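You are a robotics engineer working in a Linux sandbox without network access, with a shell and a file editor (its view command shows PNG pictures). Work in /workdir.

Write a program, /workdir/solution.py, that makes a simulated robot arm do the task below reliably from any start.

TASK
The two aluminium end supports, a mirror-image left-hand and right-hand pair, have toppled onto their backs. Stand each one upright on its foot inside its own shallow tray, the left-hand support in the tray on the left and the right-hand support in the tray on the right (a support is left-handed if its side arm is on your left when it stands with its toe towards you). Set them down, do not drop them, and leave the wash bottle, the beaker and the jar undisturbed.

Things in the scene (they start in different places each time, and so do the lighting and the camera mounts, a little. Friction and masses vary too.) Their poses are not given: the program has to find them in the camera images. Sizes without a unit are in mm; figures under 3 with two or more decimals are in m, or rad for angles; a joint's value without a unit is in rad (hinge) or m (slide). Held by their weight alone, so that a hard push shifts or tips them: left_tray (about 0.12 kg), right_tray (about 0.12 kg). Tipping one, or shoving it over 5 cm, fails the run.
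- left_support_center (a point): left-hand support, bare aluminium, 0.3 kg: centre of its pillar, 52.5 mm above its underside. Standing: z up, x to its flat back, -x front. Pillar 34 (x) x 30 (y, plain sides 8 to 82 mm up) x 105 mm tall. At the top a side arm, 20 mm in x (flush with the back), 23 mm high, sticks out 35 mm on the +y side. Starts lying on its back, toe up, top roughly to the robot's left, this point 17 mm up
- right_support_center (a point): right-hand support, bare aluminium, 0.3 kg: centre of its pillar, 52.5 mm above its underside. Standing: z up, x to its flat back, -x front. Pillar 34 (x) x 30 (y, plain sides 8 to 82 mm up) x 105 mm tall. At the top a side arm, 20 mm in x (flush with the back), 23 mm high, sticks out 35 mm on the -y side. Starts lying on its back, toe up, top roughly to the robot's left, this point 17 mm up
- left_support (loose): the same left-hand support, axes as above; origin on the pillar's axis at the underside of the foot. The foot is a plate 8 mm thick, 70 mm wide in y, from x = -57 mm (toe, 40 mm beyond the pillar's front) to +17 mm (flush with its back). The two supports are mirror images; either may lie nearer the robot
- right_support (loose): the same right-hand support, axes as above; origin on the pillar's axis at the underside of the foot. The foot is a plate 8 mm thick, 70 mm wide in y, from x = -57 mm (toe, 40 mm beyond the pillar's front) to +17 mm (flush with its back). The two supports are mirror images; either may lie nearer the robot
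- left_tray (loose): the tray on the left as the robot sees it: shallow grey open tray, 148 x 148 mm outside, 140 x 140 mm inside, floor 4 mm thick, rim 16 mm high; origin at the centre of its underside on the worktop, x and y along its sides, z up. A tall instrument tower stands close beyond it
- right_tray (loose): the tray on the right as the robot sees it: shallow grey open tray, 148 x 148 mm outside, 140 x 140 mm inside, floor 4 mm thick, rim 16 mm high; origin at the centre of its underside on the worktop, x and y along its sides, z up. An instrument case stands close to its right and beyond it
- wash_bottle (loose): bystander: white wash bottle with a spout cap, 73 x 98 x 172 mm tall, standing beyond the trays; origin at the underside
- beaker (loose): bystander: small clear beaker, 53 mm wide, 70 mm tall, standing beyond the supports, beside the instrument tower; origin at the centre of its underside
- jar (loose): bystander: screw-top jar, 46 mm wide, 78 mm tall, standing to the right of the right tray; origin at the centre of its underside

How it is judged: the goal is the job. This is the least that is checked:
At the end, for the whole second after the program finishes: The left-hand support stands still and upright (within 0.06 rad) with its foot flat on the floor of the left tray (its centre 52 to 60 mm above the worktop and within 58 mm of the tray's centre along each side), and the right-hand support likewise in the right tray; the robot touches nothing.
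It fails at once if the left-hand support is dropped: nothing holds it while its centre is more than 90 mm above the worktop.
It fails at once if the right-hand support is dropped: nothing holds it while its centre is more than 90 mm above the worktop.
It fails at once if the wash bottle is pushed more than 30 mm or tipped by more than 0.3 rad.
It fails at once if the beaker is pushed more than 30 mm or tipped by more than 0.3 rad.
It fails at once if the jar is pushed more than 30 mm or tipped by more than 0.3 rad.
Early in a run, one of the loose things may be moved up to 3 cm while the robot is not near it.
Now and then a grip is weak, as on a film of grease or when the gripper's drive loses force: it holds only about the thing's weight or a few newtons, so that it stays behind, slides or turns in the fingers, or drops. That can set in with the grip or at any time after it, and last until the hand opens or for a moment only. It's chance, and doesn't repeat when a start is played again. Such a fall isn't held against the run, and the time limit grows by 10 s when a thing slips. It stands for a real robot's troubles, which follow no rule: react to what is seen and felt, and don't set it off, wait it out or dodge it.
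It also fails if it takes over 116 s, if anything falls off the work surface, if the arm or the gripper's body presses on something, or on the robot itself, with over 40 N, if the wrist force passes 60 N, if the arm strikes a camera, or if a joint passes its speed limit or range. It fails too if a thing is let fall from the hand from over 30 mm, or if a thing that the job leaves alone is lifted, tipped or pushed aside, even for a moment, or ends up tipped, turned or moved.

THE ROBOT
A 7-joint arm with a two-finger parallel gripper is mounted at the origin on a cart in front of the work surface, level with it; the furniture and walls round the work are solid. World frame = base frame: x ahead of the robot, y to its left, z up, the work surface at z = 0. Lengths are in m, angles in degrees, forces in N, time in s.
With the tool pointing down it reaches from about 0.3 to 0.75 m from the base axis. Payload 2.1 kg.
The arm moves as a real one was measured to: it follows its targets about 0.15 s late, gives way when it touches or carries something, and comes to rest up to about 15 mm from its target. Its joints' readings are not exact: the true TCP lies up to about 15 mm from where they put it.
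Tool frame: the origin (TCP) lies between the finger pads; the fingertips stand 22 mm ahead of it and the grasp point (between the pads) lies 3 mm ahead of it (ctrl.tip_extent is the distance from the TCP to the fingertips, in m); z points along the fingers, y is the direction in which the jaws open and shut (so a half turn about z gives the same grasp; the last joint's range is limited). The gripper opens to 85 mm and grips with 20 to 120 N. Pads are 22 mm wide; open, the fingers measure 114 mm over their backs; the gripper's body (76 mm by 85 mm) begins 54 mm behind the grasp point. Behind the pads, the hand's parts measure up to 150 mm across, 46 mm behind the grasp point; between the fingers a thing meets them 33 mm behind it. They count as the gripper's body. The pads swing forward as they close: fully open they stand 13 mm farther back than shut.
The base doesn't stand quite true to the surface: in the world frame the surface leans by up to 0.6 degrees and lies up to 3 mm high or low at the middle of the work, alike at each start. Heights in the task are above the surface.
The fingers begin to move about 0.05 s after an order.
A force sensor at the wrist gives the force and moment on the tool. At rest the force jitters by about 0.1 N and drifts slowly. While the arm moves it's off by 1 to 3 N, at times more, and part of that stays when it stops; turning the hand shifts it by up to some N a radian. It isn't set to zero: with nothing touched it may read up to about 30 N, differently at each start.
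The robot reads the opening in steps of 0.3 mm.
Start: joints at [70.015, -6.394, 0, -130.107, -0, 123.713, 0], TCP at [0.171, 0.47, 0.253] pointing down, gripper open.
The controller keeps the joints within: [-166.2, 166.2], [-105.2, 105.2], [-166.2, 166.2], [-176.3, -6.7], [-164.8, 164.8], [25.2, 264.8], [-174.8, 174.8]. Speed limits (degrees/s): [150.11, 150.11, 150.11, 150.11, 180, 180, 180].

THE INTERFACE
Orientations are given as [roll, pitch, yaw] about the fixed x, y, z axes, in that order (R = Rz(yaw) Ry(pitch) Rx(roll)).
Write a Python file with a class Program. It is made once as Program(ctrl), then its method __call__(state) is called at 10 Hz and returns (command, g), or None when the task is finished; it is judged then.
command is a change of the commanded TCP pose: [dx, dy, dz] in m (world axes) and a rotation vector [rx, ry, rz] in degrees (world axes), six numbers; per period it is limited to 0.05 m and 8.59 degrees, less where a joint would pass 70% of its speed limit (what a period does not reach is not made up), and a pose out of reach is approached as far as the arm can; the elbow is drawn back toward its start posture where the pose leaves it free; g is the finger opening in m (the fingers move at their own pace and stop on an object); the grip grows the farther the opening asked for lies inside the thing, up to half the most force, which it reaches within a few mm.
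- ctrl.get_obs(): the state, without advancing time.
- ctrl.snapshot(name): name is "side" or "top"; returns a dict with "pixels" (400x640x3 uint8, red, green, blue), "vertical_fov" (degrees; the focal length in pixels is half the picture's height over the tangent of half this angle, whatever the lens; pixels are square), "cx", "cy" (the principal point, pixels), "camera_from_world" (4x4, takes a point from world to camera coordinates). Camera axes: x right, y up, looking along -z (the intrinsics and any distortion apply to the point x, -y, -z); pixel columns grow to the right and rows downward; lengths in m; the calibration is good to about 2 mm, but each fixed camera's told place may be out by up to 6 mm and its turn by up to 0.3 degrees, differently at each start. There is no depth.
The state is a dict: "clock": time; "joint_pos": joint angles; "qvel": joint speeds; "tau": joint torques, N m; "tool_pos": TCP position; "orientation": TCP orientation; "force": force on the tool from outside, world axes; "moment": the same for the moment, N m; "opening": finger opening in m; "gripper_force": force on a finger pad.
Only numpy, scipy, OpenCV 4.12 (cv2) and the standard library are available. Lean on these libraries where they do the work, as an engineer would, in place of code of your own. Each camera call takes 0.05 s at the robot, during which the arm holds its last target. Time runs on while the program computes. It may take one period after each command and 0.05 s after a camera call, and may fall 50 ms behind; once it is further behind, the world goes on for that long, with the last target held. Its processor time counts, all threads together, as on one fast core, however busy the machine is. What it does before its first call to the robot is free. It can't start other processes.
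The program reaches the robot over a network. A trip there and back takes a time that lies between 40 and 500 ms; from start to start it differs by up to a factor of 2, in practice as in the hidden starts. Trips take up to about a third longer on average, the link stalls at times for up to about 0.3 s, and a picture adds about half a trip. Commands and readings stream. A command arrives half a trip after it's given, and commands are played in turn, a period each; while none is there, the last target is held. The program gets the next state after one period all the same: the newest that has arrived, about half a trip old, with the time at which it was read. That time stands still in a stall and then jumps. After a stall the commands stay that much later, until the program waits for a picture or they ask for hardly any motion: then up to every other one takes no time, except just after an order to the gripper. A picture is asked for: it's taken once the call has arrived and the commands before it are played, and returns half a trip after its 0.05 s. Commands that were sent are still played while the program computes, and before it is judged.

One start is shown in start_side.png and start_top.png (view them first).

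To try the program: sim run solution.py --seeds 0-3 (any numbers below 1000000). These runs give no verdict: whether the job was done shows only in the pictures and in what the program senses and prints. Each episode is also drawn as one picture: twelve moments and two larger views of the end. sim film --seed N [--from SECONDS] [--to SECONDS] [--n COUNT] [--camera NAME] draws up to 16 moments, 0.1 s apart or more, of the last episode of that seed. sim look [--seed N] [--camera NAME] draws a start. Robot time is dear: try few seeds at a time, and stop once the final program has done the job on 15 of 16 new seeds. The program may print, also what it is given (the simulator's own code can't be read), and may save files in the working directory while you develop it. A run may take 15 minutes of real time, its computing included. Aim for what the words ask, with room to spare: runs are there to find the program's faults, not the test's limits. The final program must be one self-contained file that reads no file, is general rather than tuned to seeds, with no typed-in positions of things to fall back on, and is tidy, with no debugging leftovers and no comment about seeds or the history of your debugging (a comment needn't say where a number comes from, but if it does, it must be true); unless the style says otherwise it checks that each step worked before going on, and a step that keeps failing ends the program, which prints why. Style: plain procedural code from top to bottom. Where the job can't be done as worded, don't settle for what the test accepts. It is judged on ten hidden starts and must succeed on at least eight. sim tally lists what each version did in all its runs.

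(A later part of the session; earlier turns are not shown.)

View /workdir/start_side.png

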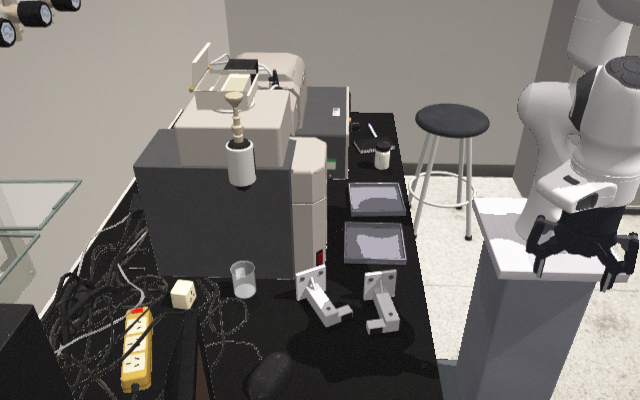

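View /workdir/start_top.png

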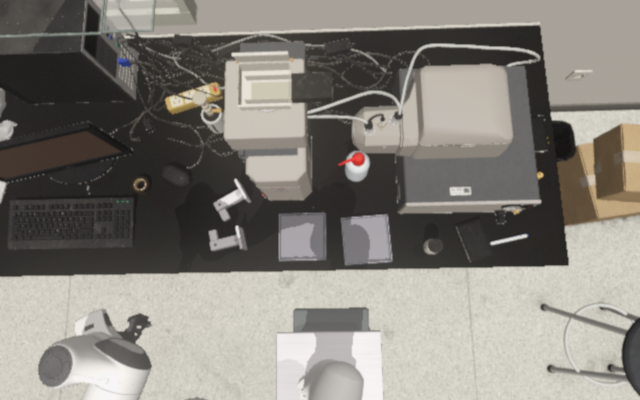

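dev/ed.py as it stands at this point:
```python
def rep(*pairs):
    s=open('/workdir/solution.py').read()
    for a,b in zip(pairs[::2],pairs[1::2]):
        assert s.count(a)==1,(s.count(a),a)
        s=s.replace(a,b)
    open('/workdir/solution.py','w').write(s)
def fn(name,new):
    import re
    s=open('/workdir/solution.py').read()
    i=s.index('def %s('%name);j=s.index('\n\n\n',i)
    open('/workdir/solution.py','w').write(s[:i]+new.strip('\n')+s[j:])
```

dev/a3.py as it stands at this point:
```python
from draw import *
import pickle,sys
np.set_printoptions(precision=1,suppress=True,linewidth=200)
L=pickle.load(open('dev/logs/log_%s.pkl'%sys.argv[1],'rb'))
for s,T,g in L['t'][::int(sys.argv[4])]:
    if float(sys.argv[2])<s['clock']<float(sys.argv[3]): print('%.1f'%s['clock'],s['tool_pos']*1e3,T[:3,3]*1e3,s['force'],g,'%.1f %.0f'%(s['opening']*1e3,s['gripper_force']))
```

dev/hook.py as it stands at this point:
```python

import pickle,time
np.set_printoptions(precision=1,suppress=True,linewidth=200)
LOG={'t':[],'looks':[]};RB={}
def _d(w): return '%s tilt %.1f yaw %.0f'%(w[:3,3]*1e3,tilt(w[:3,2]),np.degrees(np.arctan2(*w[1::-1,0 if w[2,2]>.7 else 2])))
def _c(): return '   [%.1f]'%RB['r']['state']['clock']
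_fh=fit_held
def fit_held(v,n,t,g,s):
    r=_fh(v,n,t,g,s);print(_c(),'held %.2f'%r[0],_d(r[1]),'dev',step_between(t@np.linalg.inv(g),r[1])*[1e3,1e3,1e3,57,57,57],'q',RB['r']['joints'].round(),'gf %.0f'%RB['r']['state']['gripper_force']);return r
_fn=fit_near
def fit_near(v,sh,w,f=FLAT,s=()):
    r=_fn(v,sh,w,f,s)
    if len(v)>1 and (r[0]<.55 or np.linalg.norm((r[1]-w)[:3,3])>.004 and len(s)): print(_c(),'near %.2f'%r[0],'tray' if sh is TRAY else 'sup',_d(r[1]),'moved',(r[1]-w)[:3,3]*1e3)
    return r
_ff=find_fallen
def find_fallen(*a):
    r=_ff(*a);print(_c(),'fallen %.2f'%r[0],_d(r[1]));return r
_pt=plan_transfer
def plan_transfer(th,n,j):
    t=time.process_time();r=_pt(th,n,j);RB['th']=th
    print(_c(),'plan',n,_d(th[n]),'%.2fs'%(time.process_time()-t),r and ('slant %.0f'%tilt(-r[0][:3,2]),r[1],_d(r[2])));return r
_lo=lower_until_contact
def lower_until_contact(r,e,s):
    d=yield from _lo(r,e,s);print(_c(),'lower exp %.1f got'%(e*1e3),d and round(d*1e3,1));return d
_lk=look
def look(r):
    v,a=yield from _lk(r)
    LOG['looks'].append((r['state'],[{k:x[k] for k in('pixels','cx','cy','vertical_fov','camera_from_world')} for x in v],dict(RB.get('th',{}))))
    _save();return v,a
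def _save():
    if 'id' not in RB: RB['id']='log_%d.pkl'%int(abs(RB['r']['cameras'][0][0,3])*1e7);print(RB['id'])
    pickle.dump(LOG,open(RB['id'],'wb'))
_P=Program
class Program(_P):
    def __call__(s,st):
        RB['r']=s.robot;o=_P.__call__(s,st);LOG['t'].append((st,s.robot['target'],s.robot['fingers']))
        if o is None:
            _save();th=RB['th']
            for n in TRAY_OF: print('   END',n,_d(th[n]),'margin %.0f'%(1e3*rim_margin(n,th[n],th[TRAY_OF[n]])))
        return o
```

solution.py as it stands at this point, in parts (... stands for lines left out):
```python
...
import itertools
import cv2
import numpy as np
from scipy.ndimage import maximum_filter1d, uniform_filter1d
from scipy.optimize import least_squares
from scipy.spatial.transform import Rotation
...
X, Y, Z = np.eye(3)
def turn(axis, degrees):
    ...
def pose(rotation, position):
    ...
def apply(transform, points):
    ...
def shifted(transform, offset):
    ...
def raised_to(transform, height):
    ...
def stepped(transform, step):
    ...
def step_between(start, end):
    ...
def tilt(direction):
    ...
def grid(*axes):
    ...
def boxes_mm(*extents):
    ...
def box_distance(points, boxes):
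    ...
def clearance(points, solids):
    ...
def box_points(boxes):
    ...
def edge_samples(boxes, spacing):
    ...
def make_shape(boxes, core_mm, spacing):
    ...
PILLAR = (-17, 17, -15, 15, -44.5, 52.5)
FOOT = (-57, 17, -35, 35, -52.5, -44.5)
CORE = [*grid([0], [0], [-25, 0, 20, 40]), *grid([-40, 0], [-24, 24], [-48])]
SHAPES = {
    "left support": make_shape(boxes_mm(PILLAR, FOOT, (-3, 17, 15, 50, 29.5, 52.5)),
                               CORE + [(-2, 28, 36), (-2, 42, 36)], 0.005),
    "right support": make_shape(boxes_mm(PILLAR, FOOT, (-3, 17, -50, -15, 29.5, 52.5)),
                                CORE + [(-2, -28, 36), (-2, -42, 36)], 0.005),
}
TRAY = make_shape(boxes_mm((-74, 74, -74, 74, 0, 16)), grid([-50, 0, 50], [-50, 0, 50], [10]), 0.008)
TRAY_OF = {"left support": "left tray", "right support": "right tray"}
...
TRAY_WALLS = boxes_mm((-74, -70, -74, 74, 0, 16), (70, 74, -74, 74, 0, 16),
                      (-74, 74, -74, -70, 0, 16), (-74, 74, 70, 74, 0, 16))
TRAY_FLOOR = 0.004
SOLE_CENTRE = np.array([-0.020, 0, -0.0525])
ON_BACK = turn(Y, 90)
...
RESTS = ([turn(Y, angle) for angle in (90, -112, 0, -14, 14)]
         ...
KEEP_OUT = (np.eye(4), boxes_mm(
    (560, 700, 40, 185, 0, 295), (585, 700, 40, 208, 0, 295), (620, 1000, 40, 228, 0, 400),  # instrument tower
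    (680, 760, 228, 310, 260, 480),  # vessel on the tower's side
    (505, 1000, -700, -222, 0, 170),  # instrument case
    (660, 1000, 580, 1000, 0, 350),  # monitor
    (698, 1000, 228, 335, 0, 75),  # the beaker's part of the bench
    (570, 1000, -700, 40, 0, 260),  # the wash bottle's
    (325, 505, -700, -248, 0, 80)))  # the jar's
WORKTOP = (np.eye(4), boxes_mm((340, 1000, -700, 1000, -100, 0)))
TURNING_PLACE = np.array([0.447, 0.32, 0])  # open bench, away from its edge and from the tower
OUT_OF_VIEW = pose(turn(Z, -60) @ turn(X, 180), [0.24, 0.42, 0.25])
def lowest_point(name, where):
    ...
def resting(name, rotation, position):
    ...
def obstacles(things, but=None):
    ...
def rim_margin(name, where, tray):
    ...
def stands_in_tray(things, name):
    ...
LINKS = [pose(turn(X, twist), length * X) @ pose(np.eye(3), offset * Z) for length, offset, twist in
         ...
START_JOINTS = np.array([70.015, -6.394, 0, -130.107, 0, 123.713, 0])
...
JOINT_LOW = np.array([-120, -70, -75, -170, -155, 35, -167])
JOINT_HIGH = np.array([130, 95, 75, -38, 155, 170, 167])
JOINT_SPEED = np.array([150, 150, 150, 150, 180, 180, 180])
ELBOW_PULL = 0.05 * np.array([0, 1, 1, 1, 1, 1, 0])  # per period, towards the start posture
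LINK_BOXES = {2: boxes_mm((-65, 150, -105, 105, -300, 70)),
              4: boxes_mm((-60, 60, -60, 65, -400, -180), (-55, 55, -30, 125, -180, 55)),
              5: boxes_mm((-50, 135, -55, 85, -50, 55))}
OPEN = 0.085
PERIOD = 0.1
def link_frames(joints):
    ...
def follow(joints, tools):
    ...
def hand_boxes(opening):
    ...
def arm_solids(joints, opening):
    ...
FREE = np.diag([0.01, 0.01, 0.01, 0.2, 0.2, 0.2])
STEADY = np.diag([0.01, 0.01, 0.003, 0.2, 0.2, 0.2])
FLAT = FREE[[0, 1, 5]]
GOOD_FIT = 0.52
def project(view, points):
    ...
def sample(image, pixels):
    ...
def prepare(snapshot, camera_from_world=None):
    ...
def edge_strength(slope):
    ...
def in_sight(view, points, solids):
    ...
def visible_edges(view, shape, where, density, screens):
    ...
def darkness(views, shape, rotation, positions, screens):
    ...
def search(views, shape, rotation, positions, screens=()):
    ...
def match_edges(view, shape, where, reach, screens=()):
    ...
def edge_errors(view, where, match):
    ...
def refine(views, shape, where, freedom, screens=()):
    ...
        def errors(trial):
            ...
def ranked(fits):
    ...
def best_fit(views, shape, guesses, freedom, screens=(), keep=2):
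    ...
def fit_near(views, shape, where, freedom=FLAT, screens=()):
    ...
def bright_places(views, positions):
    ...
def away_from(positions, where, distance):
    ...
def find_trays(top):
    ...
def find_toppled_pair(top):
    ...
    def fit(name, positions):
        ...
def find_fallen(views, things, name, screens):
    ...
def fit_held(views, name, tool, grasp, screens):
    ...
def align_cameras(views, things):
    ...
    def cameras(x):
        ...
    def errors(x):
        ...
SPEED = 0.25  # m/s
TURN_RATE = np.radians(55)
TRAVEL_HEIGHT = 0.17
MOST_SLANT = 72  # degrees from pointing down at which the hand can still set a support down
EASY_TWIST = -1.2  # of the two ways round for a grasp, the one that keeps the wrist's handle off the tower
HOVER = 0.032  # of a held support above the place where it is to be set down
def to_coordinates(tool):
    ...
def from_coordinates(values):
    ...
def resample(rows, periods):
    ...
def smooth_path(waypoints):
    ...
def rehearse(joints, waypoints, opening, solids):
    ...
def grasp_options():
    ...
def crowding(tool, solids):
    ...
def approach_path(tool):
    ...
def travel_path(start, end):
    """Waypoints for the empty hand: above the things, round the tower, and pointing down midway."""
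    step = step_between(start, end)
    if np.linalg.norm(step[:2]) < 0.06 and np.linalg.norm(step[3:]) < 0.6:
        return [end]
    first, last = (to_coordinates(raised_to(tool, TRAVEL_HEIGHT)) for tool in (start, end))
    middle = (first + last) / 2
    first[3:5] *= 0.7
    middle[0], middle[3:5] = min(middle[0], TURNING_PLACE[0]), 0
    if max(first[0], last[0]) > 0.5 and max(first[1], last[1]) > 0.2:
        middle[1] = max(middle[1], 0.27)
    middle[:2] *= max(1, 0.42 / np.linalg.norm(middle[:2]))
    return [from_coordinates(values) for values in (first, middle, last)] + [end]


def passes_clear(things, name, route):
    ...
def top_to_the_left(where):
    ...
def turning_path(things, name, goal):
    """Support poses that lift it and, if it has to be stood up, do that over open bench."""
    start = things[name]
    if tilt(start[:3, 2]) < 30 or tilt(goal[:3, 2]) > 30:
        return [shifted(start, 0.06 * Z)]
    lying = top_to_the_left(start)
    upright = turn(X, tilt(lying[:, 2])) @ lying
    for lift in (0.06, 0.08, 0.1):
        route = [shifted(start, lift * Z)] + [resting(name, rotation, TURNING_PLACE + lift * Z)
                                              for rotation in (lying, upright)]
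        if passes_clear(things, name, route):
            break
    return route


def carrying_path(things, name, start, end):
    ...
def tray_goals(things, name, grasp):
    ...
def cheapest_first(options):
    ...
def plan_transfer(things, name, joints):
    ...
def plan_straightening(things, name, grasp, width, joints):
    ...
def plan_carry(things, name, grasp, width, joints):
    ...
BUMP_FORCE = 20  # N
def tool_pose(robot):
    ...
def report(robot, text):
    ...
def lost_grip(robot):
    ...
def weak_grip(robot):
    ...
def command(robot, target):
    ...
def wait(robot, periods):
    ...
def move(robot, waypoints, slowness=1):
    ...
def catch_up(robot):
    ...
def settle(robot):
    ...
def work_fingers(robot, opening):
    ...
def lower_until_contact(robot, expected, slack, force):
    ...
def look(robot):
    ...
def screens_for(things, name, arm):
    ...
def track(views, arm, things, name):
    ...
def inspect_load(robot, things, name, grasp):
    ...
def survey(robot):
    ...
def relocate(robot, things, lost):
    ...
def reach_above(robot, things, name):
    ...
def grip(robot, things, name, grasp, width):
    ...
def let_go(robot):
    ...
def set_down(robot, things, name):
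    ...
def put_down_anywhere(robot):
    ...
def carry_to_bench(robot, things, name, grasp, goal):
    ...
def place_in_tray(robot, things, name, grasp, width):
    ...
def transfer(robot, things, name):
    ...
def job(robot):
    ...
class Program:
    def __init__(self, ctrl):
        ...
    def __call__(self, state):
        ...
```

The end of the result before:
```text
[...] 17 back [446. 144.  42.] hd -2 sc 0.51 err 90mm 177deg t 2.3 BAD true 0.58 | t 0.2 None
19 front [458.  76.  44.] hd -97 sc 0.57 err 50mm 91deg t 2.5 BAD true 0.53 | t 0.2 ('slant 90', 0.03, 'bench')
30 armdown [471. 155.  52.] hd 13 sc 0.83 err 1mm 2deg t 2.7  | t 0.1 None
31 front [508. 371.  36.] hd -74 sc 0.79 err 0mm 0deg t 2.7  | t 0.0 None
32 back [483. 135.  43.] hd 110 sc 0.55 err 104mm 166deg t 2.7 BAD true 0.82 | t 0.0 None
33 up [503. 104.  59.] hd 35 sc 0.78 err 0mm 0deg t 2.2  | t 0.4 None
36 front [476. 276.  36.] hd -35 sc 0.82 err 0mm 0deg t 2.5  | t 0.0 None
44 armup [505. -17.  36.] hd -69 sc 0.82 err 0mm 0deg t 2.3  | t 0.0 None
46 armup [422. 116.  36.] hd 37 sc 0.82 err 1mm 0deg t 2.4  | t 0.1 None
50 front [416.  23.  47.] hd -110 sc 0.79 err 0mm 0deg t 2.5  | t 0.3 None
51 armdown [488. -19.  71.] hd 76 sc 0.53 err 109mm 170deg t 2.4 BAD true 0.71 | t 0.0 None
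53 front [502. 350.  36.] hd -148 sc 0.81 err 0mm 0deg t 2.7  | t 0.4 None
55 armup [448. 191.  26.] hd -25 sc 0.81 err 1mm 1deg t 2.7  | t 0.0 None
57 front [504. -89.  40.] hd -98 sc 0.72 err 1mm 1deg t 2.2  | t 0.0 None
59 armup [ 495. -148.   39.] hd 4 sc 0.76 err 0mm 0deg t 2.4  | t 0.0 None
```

```bash
cd /workdir/dev; python3 - <<'E'
from ed import *
rep('''        route = [shifted(start, lift * Z)] + [resting(name, rotation, TURNING_PLACE + lift * Z)
                                              for rotation in (lying, upright)]
''','''        route = [shifted(start, lift * Z + 0.012 * Y)]  # a little to the left, away from the tower
        route += [resting(name, rotation, TURNING_PLACE + lift * Z) for rotation in (lying, upright)]
''','''    middle = (first + last) / 2
''','''    for values in (first, last):
        if values[1] < 0.2:
            values[0] = min(values[0], TURNING_PLACE[0])
    middle = (first + last) / 2
''','if max(first[0], last[0]) > 0.5 and max(first[1], last[1]) > 0.2:','if max(first[0], last[0]) > 0.5:')
E
sed -i 's/def lower_until_contact(r,e,s):/def lower_until_contact(r,e,s,force):/; s/_lo(r,e,s)/_lo(r,e,s,force)/' hook.py
cat > slip.py <<'E'
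_P2=Program
class Program(_P2):
    n=0;k=0;grips=0;last=1
    def __call__(s,st):
        o=_P2.__call__(s,st)
        if o is None: return o
        if o[1]==0 and s.last!=0: s.grips+=1;s.n=0
        s.last=o[1];s.n+=1
        if o[1]==0 and s.grips==GRIP and AT<=s.n<AT+DUR:
            print(_c(),'LOOSEN',st['tool_pos']*1e3);return o[0],.033
        return o
E
cd ..; t(){ (echo "GRIP,AT,DUR=$2"; cat dev/slip.py) > dev/s_$1.py; cat solution.py dev/hook.py dev/s_$1.py > dev/sl_$1.py; sim run dev/sl_$1.py --seeds $1 | cut -c1-150; }; t 20 1,26,3; t 21 2,38,3; t 22 1,46,4; t 23 1,33,1; mv log_*.pkl dev/logs
```

```text
seed 20: ran (82.71 s, 7.62 s of it while the program computed)
  peaks (forces smoothed over 0.04 s; joint_speed as a share of its limit): {'wrist_N': 11.07, 'joint_speed': 0.54}
  printed:
       [0.0] plan right support [390.2 295.9  17. ] tilt 90.0 yaw 128 0.21s ('slant 45', 0.03, '[ 436.6 -129.2   56.5] tilt 0.0 yaw 70')
    log_14735.pkl
       [6.2] near 0.87 tray [426.1  70.4   0. ] tilt 0.0 yaw -3 moved [-18.8  -9.3   0. ]
       [11.2] lower exp 28.4 got 27.2
       [15.3] LOOSEN [429.6 308.8  93. ]
       [15.4] LOOSEN [435.4 311.1  91.4]
       [15.5] LOOSEN [441.  313.2  89.6]
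     18.0 s: right support: it slipped from the fingers
       [20.5] fallen 0.81 [436.  332.1  17.5] tilt 90.3 yaw 72
       [20.5] plan right support [436.  332.1  17.5] tilt 90.3 yaw 72 0.18s ('slant 45', 0.03, '[ 436.7 -129.3   56.5] tilt 0.0 yaw 70')
       [31.4] lower exp 24.4 got 22.4
       [37.6] held 0.77 [445.2 305.9 109.2] tilt 2.6 yaw 88 dev [-2.  -5.1 -0.2  2.3  1.2 -0.2] q [  14.   13.   11. -137.   75.  144.   51.] gf 63
       [41.1] held 0.67 [ 444.  -124.    88.8] tilt 1.4 yaw 68 dev [ 8.3  2.3 -0.2 -0.5 -1.1 -1.9] q [ -24.   14.   -9. -137.   57.  123.   32.] gf 63
       [43.0] held 0.67 [ 436.7 -128.1   89.8] tilt 1.5 yaw 71 dev [ 0.3  0.3  0.1  0.  -0.3  0.1] q [ -30.   14.   -5. -136.   52.  122.   32.] gf 63
       [45.9] lower exp 32.2 got 33.2
     47.7 s: right support: set down
       [48.8] near 0.76 sup [ 437.  -122.    58.3] tilt 1.0 yaw 71 moved [0.3 6.1 0.7]
       [48.8] plan left support [583.4 275.2  16.8] tilt 89.7 yaw 111 0.20s ('slant 45', 0.03, '[429.2  89.8  56.5] tilt 0.0 yaw 80')
       [59.8] lower exp 27.2 got 23.2
       [65.9] held 0.76 [441.3 290.8  89.4] tilt 1.7 yaw 90 dev [ -3.4 -20.  -19.    2.    1.2  -0.6] q [  17.   13.    7. -136.   75.  141.   48.] gf
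       [68.6] held 0.65 [438.7  86.   89. ] tilt 2.5 yaw 78 dev [ 6.2 -4.7  0.9  1.5 -1.  -1.3] q [   2.    5.   -4. -148.   71.  133.   37.] gf 63
       [72.0] lower exp 29.8 got None
       [73.6] held 0.72 [441.  114.1  79.2] tilt 1.5 yaw 79 dev [ 2.1 25.4 20.3 -3.1  0.7 -0.1] q [  -6.   11.    3. -146.   75.  134.   30.] gf 63
       [75.6] held 0.72 [431.7  87.3  84.1] tilt 1.0 yaw 80 dev [ 0.  -1.4 -1.2  0.3 -0.1  0.6] q [  -9.    8.    3. -147.   69.  133.   32.] gf 63
       [78.1] lower exp 27.1 got 25.0
     79.9 s: left support: set down
       [81.0] near 0.79 sup [421.7  90.6  58.3] tilt 2.1 yaw 80 moved [-10.    3.2   1.2]
     81.0 s: both supports are seen standing in their trays
       END left support [421.7  90.6  58.3] tilt 2.1 yaw 80 margin 23
       END right support [ 437.  -122.7   58.1] tilt 0.6 yaw 73 margin 17
seed 20 drawn, picture: /workdir/pics/film_26_20.png
1 run
seed 21: ran (48.98 s, 3.55 s of it while the program computed)
  peaks (forces smoothed over 0.04 s; joint_speed as a share of its limit): {'wrist_N': 8.89, 'joint_speed': 0.53}
  printed:
       [0.0] plan left support [431.1 325.7  17. ] tilt 90.0 yaw 96 0.22s ('slant 55', 0.03, '[453.8  89.5  56.5] tilt 0.0 yaw 80')
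    log_183730.pkl
       [5.8] near 0.84 tray [ 453.  -109.2    0. ] tilt 0.0 yaw -4 moved [21.1 -1.   0. ]
       [10.5] lower exp 28.0 got 25.7
       [15.8] held 0.81 [441.8 315.3 100. ] tilt 3.8 yaw 88 dev [-3.8  6.  -7.4  1.1  0.6 -1.1] q [  12.   15.    9. -137.   83.  135.   40.] gf 61
       [18.3] held 0.77 [458.1  91.2  89.3] tilt 0.7 yaw 81 dev [ 1.9 -0.5 -2.2 -0.7 -0.4  1.5] q [ -10.   14.   -2. -141.   73.  121.   28.] gf 61
       [20.9] lower exp 32.1 got 31.6
     22.6 s: left support: set down
       [23.4] near 0.80 sup [456.5  96.   55.9] tilt 0.9 yaw 81 moved [-1.6  4.8 -1.3]
       [23.4] plan right support [599.3 354.   16.2] tilt 90.1 yaw 97 0.22s ('slant 55', 0.03, '[468.3 -96.4  56.5] tilt 0.0 yaw 40')
       [32.2] lower exp 21.3 got 16.7
       [37.0] LOOSEN [446.2 298.8  92.6]
       [37.1] LOOSEN [444.  296.8  93.3]
       [37.2] LOOSEN [442.4 295.3  95.1]
       [38.1] held 0.81 [437.5 318.7  73. ] tilt 2.9 yaw 89 dev [ -3.1  10.  -30.5   0.5  -2.1  -2.5] q [  11.   16.    8. -136.   82.  133.   37.] gf
       [42.2] held 0.76 [464.1 -88.   90.6] tilt 1.5 yaw 62 dev [ 2.4 -2.7 -1.  -0.5 -0.2  1.6] q [ -25.   15.  -11. -136.   66.  112.   34.] gf 65
       [44.8] lower exp 32.4 got 32.6
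     46.5 s: right support: set down
       [47.4] near 0.52 sup [428.6 -58.5  50.7] tilt 3.7 yaw 80 moved [-35.5  29.5  -7.5]
     47.4 s: both supports are seen standing in their trays
       END left support [456.3  96.1  55.9] tilt 0.7 yaw 81 margin 19
       END right support [428.6 -58.5  50.7] tilt 3.7 yaw 80 margin 1
seed 21 drawn, picture: /workdir/pics/film_27_21.png
1 run
seed 22: ran (75.23 s, 12.43 s of it while the program computed)
  peaks (forces smoothed over 0.04 s; joint_speed as a share of its limit): {'wrist_N': 10.45, 'joint_speed': 0.52}
  printed:
       [0.0] plan right support [393.4 282.6  17. ] tilt 90.0 yaw 122 0.19s ('slant 45', 0.03, '[ 442.1 -119.6   56.5] tilt 0.0 yaw 70')
    log_1823.pkl
       [5.6] near 0.81 sup [566.7 356.7  16.3] tilt 89.9 yaw 115 moved [-10.5  11.6  -0.7]
       [10.4] lower exp 28.4 got 27.3
       [16.4] held 0.79 [443.  311.1 106.3] tilt 4.0 yaw 89 dev [-6.6 -1.1 -2.1  0.5  0.8  0.5] q [  18.   13.    7. -136.   75.  144.   52.] gf 61
       [16.7] LOOSEN [449.3 301.9 104. ]
       [16.8] LOOSEN [449.2 301.9 104. ]
       [16.9] LOOSEN [449.5 301.5 104. ]
       [17.0] LOOSEN [450.9 298.7 103.7]
       [19.6] held 0.79 [458.4 -99.5  63.6] tilt 11.0 yaw 62 dev [ 14.7  14.6 -36.4   6.5  -6.    2.5] q [ -22.   11.  -11. -141.   67.  125.   34.] g
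       [19.6] near 0.48 tray [ 399.8 -189.2    0. ] tilt 0.0 yaw -7 moved [-35.5 -50.8   0. ]
       [21.4] held 0.79 [ 444.8 -118.4   82.4] tilt 3.9 yaw 71 dev [ 1.4  2.8  0.2  3.2 -0.2 -1.1] q [ -25.    7.   -7. -138.   48.  126.   43.] gf 65
       [21.4] near 0.33 tray [ 381.4 -197.9    0. ] tilt 0.0 yaw -2 moved [-53.9 -59.5   0. ]
       [23.1] lower exp 22.1 got 11.7
       [24.5] held 0.78 [ 447.2 -121.1   83.9] tilt 3.3 yaw 71 dev [-0.3  0.8  0.8  0.1 -0.1 -0.1] q [ -32.    7.   -1. -138.   47.  127.   44.] gf 65
       [24.5] near 0.32 tray [ 382.3 -198.7    0. ] tilt 0.0 yaw -4 moved [-53.  -60.3   0. ]
       [26.4] lower exp 24.0 got 12.8
       [27.8] held 0.78 [ 447.6 -121.6   83.5] tilt 3.1 yaw 71 dev [-0.1  0.1  0.2 -0.  -0.1 -0.1] q [ -34.    7.    2. -138.   46.  128.   44.] gf 65
       [27.8] near 0.31 tray [ 382.6 -197.9    0. ] tilt 0.0 yaw -4 moved [-52.7 -59.5   0. ]
       [29.6] lower exp 23.7 got 12.4
       [32.3] lower exp 120.6 got 12.2
     33.9 s: right support: it would not settle over its tray
       [37.9] fallen 0.82 [472.9 -56.8  16. ] tilt 90.8 yaw 65
       [37.9] near -0.19 tray [408.8  30.5   0. ] tilt 0.0 yaw -1 moved [-35.9 -51.2   0. ]
       [37.9] near 0.28 tray [ 386.7 -161.3    0. ] tilt 0.0 yaw -21 moved [-48.6 -23.    0. ]
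       [37.9] plan right support [472.9 -56.8  16. ] tilt 90.8 yaw 65 0.02s None
     37.9 s: right support: there is no clear way to grip it
       [41.3] fallen 0.82 [472.8 -56.9  16. ] tilt 90.8 yaw 65
       [41.3] near -0.20 tray [408.7  29.8   0. ] tilt 0.0 yaw -1 moved [-36.  -51.9   0. ]
       [41.3] near 0.28 tray [ 386.8 -161.3    0. ] tilt 0.0 yaw -21 moved [-48.5 -22.9   0. ]
       [41.3] plan right support [472.8 -56.9  16. ] tilt 90.8 yaw 65 0.01s None
     41.3 s: right support: there is no clear way to grip it
       [44.6] fallen 0.81 [472.9 -56.9  15.9] tilt 90.8 yaw 65
       [44.6] near -0.22 tray [408.8  29.6   0. ] tilt 0.0 yaw -1 moved [-35.9 -52.1   0. ]
       [44.6] near 0.28 tray [ 386.7 -161.2    0. ] tilt 0.0 yaw -21 moved [-48.6 -22.9   0. ]
       [44.6] plan left support [566.6 356.7  16.3] tilt 90.0 yaw 115 0.17s ('slant 55', 0.03, '[451.5 100.5  56.5] tilt 0.0 yaw 70')
       [49.8] near -0.20 tray [408.2  40.2   0. ] tilt 0.0 yaw -1 moved [-36.5 -41.5   0. ]
       [49.8] near 0.26 tray [ 387.7 -160.2    0. ] tilt 0.0 yaw -23 moved [-47.6 -21.8   0. ]
       [54.5] lower exp 26.9 got 25.4
       [60.3] held 0.80 [438.  309.7 102.3] tilt 4.9 yaw 89 dev [-5.4 -0.4 -2.9 -0.2  0.8  0.2] q [  13.   15.    7. -137.   84.  134.   40.] gf 60
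       [60.3] near -0.05 tray [484.8 115.8   0. ] tilt 0.0 yaw 1 moved [40.1 34.1  0. ]
       [62.7] held 0.78 [453.1  99.9  88.7] tilt 0.2 yaw 71 dev [ 2.2 -2.2 -1.1 -0.3 -0.3  0.4] q [  -6.   11.   -3. -147.   87.  126.   26.] gf 60
       [62.7] near -0.12 tray [401.5  23.7   0. ] tilt 0.0 yaw -9 moved [-43.2 -58.    0. ]
       [65.5] lower exp 32.1 got 34.8
     67.2 s: left support: set down
       [68.1] near 0.81 sup [452.6 104.6  52.8] tilt 0.4 yaw 71 moved [-0.6  4.7 -3.8]
       [68.1] plan right support [472.3 -56.5  16. ] tilt 91.1 yaw 64 0.01s None
     68.1 s: right support: there is no clear way to grip it
       [71.7] fallen 0.81 [472.5 -56.8  15.8] tilt 90.7 yaw 65
       [71.7] near 0.02 tray [409.   53.9   0. ] tilt 0.0 yaw -0 moved [-35.7 -27.8   0. ]
       [71.7] near 0.29 tray [ 386.9 -160.9    0. ] tilt 0.0 yaw -21 moved [-48.4 -22.5   0. ]
     71.7 s: stopping: four tries with the right support failed
       END left support [452.3 103.9  52.2] tilt 1.2 yaw 70 margin 21
       END right support [472.5 -56.8  15.8] tilt 90.7 yaw 65 margin 13
seed 22 drawn, picture: /workdir/pics/film_28_22.png
1 run
seed 23: ran (108.8 s, 16.05 s of it while the program computed)
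  peaks (forces smoothed over 0.04 s; joint_speed as a share of its limit): {'wrist_N': 9.87, 'joint_speed': 0.55}
  printed:
       [0.0] plan left support [428.7 323.5  17. ] tilt 90.0 yaw 97 0.21s ('slant 55', 0.03, '[447.3  94.3  56.5] tilt 0.0 yaw 80')
    log_287388.pkl
       [5.8] near 0.83 tray [ 429.4 -142.4    0. ] tilt 0.0 yaw 0 moved [-14.   -9.2   0. ]
       [10.4] lower exp 28.1 got 25.4
       [14.7] LOOSEN [449.  302.1  95.2]
       [15.9] held 0.83 [440.  319.   74.4] tilt 4.8 yaw 88 dev [ -5.1  10.5 -31.4   5.    3.1  -1.3] q [  12.   15.    9. -137.   82.  135.   40.] gf
       [18.5] held 0.81 [456.8  97.1  91.4] tilt 0.1 yaw 79 dev [ 3.9  0.5 -0.2 -0.7  0.3  0. ] q [  -6.    7.   -4. -145.   71.  124.   31.] gf 64
       [21.1] lower exp 34.7 got 33.2
     22.8 s: left support: set down
       [23.6] near 0.39 sup [492.7 117.4  57.6] tilt 3.9 yaw 83 moved [35.9 20.3  1. ]
       [27.1] fallen 0.56 [389.7  93.   46.3] tilt 113.7 yaw -99
       [27.1] plan left support [389.7  93.   46.3] tilt 113.7 yaw -99 0.30s ('slant 55', 0.034, '[463.5  70.7  56.5] tilt 0.0 yaw -10')
       [33.0] near 0.53 sup [388.9  93.4  45.6] tilt 114.3 yaw -100 moved [-0.9  0.4 -0.8]
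     40.8 s: left support: the fingers did not close on its pillar
       [44.2] fallen 0.57 [389.5  93.   45.9] tilt 113.9 yaw -99
       [44.2] plan left support [389.5  93.   45.9] tilt 113.9 yaw -99 0.30s ('slant 55', 0.034, '[463.4  70.7  56.5] tilt 0.0 yaw -10')
     58.3 s: left support: the fingers did not close on its pillar
       [61.6] fallen 0.56 [389.5  93.   45.9] tilt 113.8 yaw -99
       [61.6] plan right support [598.7 338.3  14.4] tilt 90.6 yaw 100 0.22s ('slant 45', 0.03, '[ 436.2 -123.7   56.5] tilt 0.0 yaw 70')
       [67.8] near 0.51 sup [385.9  90.5  45.9] tilt 115.7 yaw -96 moved [-3.6 -2.5 -0. ]
       [72.2] lower exp 21.6 got 16.2
       [78.0] held 0.80 [440.2 314.8 103.3] tilt 5.5 yaw 90 dev [-3.2  6.4 -1.8 -1.9  2.1 -2.8] q [  17.   14.    6. -136.   73.  140.   48.] gf 59
       [82.1] held 0.81 [ 436.7 -119.1   89.9] tilt 3.2 yaw 69 dev [ 5.  -0.2 -1.7  0.7 -1.1 -1.3] q [ -26.   18.  -12. -134.   56.  115.   27.] gf 59
       [84.4] lower exp 30.1 got 26.8
     86.1 s: right support: set down
       [86.9] plan left support [389.6  92.9  44.4] tilt 114.8 yaw -99 0.36s ('slant 62', 0.034, '[456.   58.6  56.5] tilt 0.0 yaw -50')
    100.5 s: left support: the fingers did not close on its pillar
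       [104.9] fallen 0.63 [ 430.5 -137.2   69. ] tilt 24.1 yaw -116
    104.9 s: stopping: four tries with the left support failed
       END left support [ 430.5 -137.2   69. ] tilt 24.1 yaw -116 margin -188
       END right support [ 440.  -117.8   57.6] tilt 1.4 yaw 68 margin 17
seed 23 drawn, picture: /workdir/pics/film_29_23.png
1 run
```

View /workdir/pics/film_29_23.png

View /workdir/pics/film_27_21.png

```bash
cd /workdir; sim film --seed 23 --from 21 --to 23.4 --n 12 --camera side; python3 dev/a3.py 14735 61 73 3; echo; python3 dev/a3.py 1823 16.3 19 1; sim tally | tail -5
```

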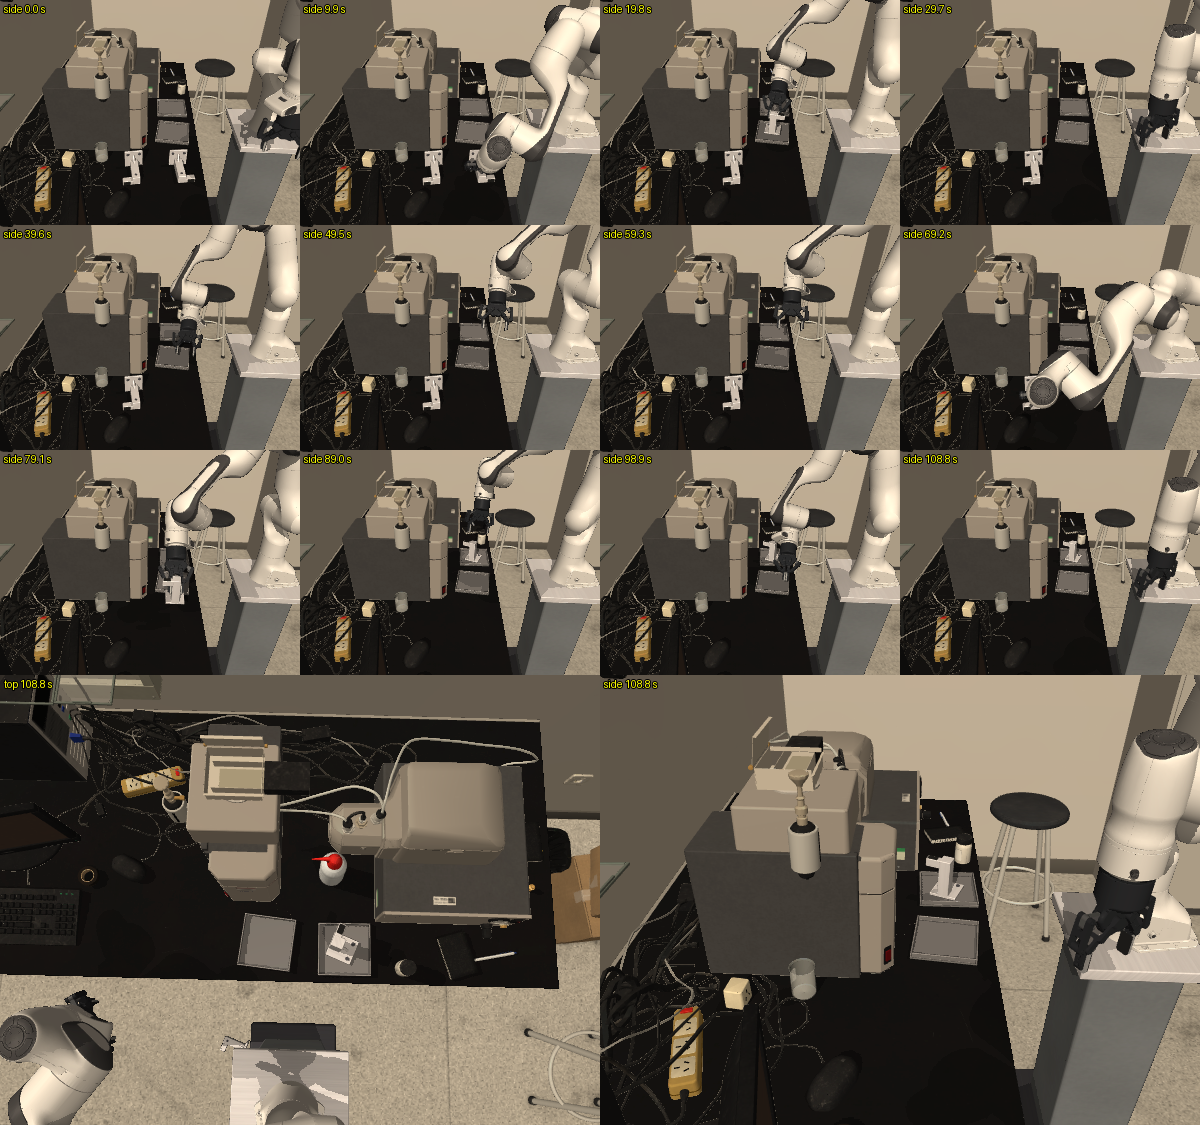

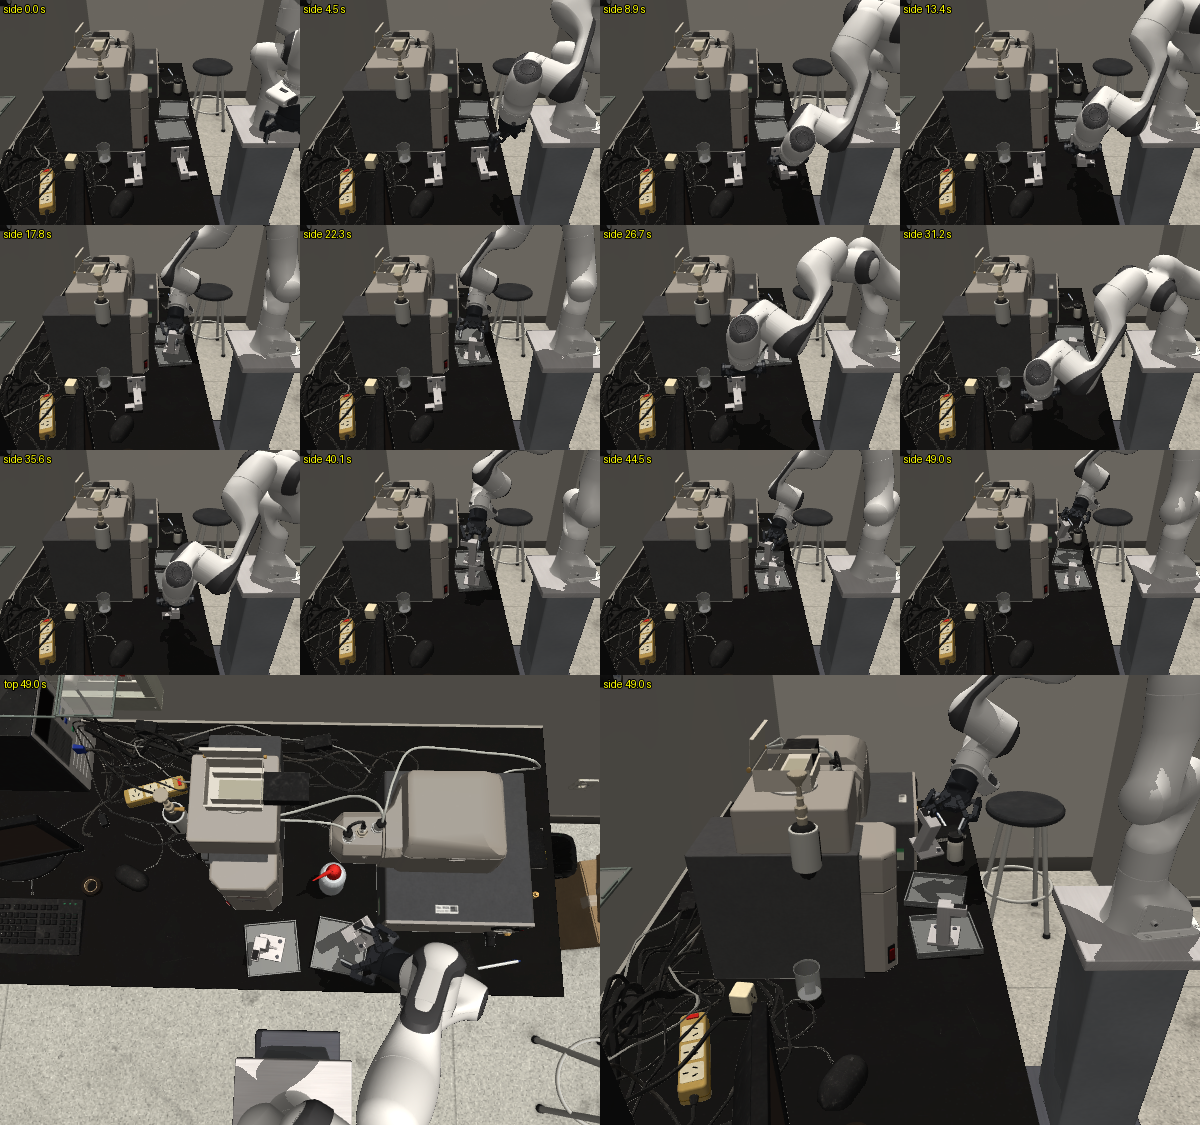

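```text
picture: /workdir/pics/part_1_23.png
61.2 [587.3 271.4  33. ] [585.  269.9  32.2] [ 6.9 -2.8  1.7] 0 85.1 0
61.5 [587.2 271.4  33. ] [585.  269.9  32.2] [ 6.7 -2.8  1.7] 0 42.0 0
61.8 [587.2 271.3  33.5] [585.  269.9  32.2] [ 7.  -2.9  1.5] 0 29.2 64
62.1 [587.2 271.3  33.5] [582.7 275.7  58.2] [ 7.  -2.9  1.2] 0 29.2 64
62.4 [587.1 272.   34.3] [548.1 290.2  89.3] [ 6.4 -2.9 -1.4] 0 29.2 63
62.6 [583.8 283.7  63.2] [483.4 306.2  92.2] [ 7.3 -3.4 -1.8] 0 29.2 63
63.0 [533.  303.2  90.7] [449.3 313.5  93.6] [ 5.9 -2.2 -0.1] 0 29.2 63
63.3 [474.  317.3  86. ] [447.  312.3  96.2] [ 5.6 -2.8 -1.5] 0 29.2 63
63.6 [456.6 314.1  93.9] [447.  310.5  99. ] [ 6.3 -2.3 -1.2] 0 29.2 63
63.9 [456.4 307.1  94.2] [447.  308.8 101.6] [ 7.2 -3.6 -0.8] 0 29.2 63
64.2 [450.1 306.4  94.6] [447.  307.2 104.1] [ 7.4 -4.3 -1.1] 0 29.2 63
64.4 [447. 305.  96.] [447.  305.7 106.4] [ 6.5 -4.4 -1.6] 0 29.2 63
64.8 [447.4 301.1  97.1] [447.  305.  107.5] [ 6.5 -3.9 -1.4] 0 29.2 63
65.1 [446.1 296.3 100.3] [447.  305.  107.5] [ 6.6 -5.  -2.1] 0 29.2 63
66.4 [444.8 300.5 103.9] [443.6 277.  110.2] [ 6.7 -4.1 -2.6] 0 29.2 63
66.7 [446.5 297.9 103.9] [440.1 211.4 114.5] [ 6.2 -3.3 -3.2] 0 29.2 63
67.0 [451.9 261.8 103.8] [436.2 138.9 112.3] [ 6.5 -3.2 -0.8] 0 29.2 63
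67.3 [448.5 182.3 108.7] [434.2 100.9 105.4] [ 5.  -3.7 -2.2] 0 29.2 63
67.6 [441.4 118.6 106.3] [434.1  98.2 103.1] [ 5.8 -5.9 -2.5] 0 29.2 63
68.9 [437.4  99.5 102.8] [437.4  99.5  98.8] [ 6.1 -4.1 -2.2] 0 29.2 63
69.2 [437.3  99.5 102.8] [437.4  99.5  92.8] [ 6.1 -4.  -2. ] 0 29.2 63
69.5 [434.9  99.5  99.9] [437.4  99.5  86.8] [ 6.2 -4.2 -2.1] 0 29.2 63
69.8 [431.5  99.3  93.5] [437.4  99.5  80.8] [ 6.2 -3.9 -2.1] 0 29.2 63
70.2 [428.6  99.4  87.9] [437.4  99.5  74.8] [ 5.7 -4.2 -2.5] 0 29.2 63
70.4 [427.4 100.   83.1] [437.4  99.5  68.8] [ 6.3 -4.2 -2.3] 0 29.2 63
70.7 [427.2 100.5  77.5] [437.4  99.5  62.8] [ 6.6 -4.1 -2.3] 0 29.2 63
71.0 [427.  101.1  71.9] [437.4  99.5  56.8] [ 6.1 -4.5 -2.4] 0 29.2 63
71.3 [426.9 101.7  66.8] [437.4  99.5  50.8] [ 6.3 -4.2 -2.1] 0 29.2 63
71.7 [426.7 102.1  61.1] [437.4  99.5  44.8] [ 6.7 -4.2 -2.5] 0 29.2 63
72.0 [426.8 102.2  55.2] [437.4  99.5  44. ] [ 6.3 -4.3 -2.1] 0 29.2 63
72.2 [428.4 102.6  53.4] [437.4  99.5  63.2] [ 5.1 -4.6  4.3] 0 29.2 64
72.5 [429.9 102.7  54.3] [437.4  99.5  72.8] [ 6.  -4.  -2.9] 0 29.2 63
72.8 [437.7 102.1  66.5] [435.8  99.5  73.9] [ 6.4 -4.1 -2.5] 0 29.2 63

16.7 [449.3 301.9 104. ] [449.2 287.1 103.8] [ -1.4  -4.5 -12.3] 0 29.2 61
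16.8 [449.2 301.9 104. ] [449.1 272.2 103.6] [ -1.4  -4.7 -12.3] 0 29.2 61
16.9 [449.5 301.5 104. ] [448.9 252.4 103.3] [ -1.6  -3.9 -12.3] 0 29.8 29
17.0 [450.9 298.7 103.7] [448.8 227.7 102.9] [  1.   -7.2 -13.7] 0 32.9 2
17.1 [451.5 288.4 100.1] [448.6 202.9 102.5] [ -1.5  -4.4 -11. ] 0 32.9 1
17.2 [453.2 273.5  96.5] [448.4 178.2 102.2] [ -1.6  -3.6 -11.5] 0 32.9 1
17.3 [455.3 249.9  93.8] [448.3 153.4 101.8] [ -0.7  -2.3 -16.1] 0 32.5 6
17.4 [456.  224.1  93.1] [448.1 128.7 101.4] [ -1.7  -3.6 -13.7] 0 29.8 59
17.5 [455.9 197.2  93.8] [447.9 103.9 101. ] [ -1.8  -4.8 -12.7] 0 29.8 59
17.6 [455.  172.   94.9] [447.8  79.2 100.6] [ -0.8  -4.5 -12.4] 0 29.8 59
17.7 [454.3 149.7  95.5] [447.6  54.4 100.3] [ -0.2  -4.5 -12.1] 0 29.8 59
17.8 [453.8 123.4  95.8] [447.5  29.7  99.9] [ -0.8  -4.  -11. ] 0 29.8 59
17.9 [453.2 101.3  95.9] [447.3   4.9  99.5] [ -1.3  -4.3 -10.5] 0 29.8 59
18.0 [452.8  74.1  95.9] [447.1 -19.8  99.1] [ -2.   -2.8 -13.1] 0 29.2 64
18.1 [452.2  49.   95.8] [447.  -44.6  98.8] [ -2.4  -3.8 -12.9] 0 29.2 65
18.2 [450.9  24.4  96.2] [446.8 -69.3  98.4] [ -2.5  -3.5 -12.6] 0 29.2 65
18.3 [448.3   0.3  96.6] [446.7 -91.8  95.7] [ -1.6  -2.7 -13.1] 0 29.2 65
18.4 [445.3 -23.8  97.6] [ 446.5 -109.3   93.2] [ -0.3  -2.7 -13.4] 0 29.2 65
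18.5 [443.6 -47.7 100. ] [ 446.5 -121.8   90.7] [ -0.4  -3.7 -12. ] 0 29.2 65
18.6 [442.9 -71.4 101.9] [ 446.4 -129.4   88.3] [ -1.1  -3.7 -10.1] 0 29.2 65
18.7 [442.7 -90.1 102. ] [ 446.4 -132.1   85.9] [ -1.1  -3.1 -10.1] 0 29.2 64
18.8 [ 442.5 -108.6   99. ] [ 446.4 -132.1   85.9] [ -0.6  -4.3 -10.8] 0 29.2 65
18.9 [ 443.  -118.8   97. ] [ 446.4 -132.1   85.9] [-1.5 -2.8 -6.3] 0 29.2 64
version 5, dev/sl_20.py: 1 runs, on seeds 20; peak wrist force 11 N, highest fall 33 mm, largest shift of a thing to be left alone 0 mm
version 6, dev/sl_21.py: 1 runs, on seeds 21; peak wrist force 9 N, highest fall 4 mm, largest shift of a thing to be left alone 0 mm
version 7, dev/sl_22.py: 1 runs, on seeds 22; peak wrist force 10 N, highest fall 883 mm, largest shift of a thing to be left alone 992 mm
version 8, dev/sl_23.py: 1 runs, on seeds 23; peak wrist force 10 N, highest fall 681 mm, largest shift of a thing to be left alone 0 mm
The program as it stands hasn't run.
```

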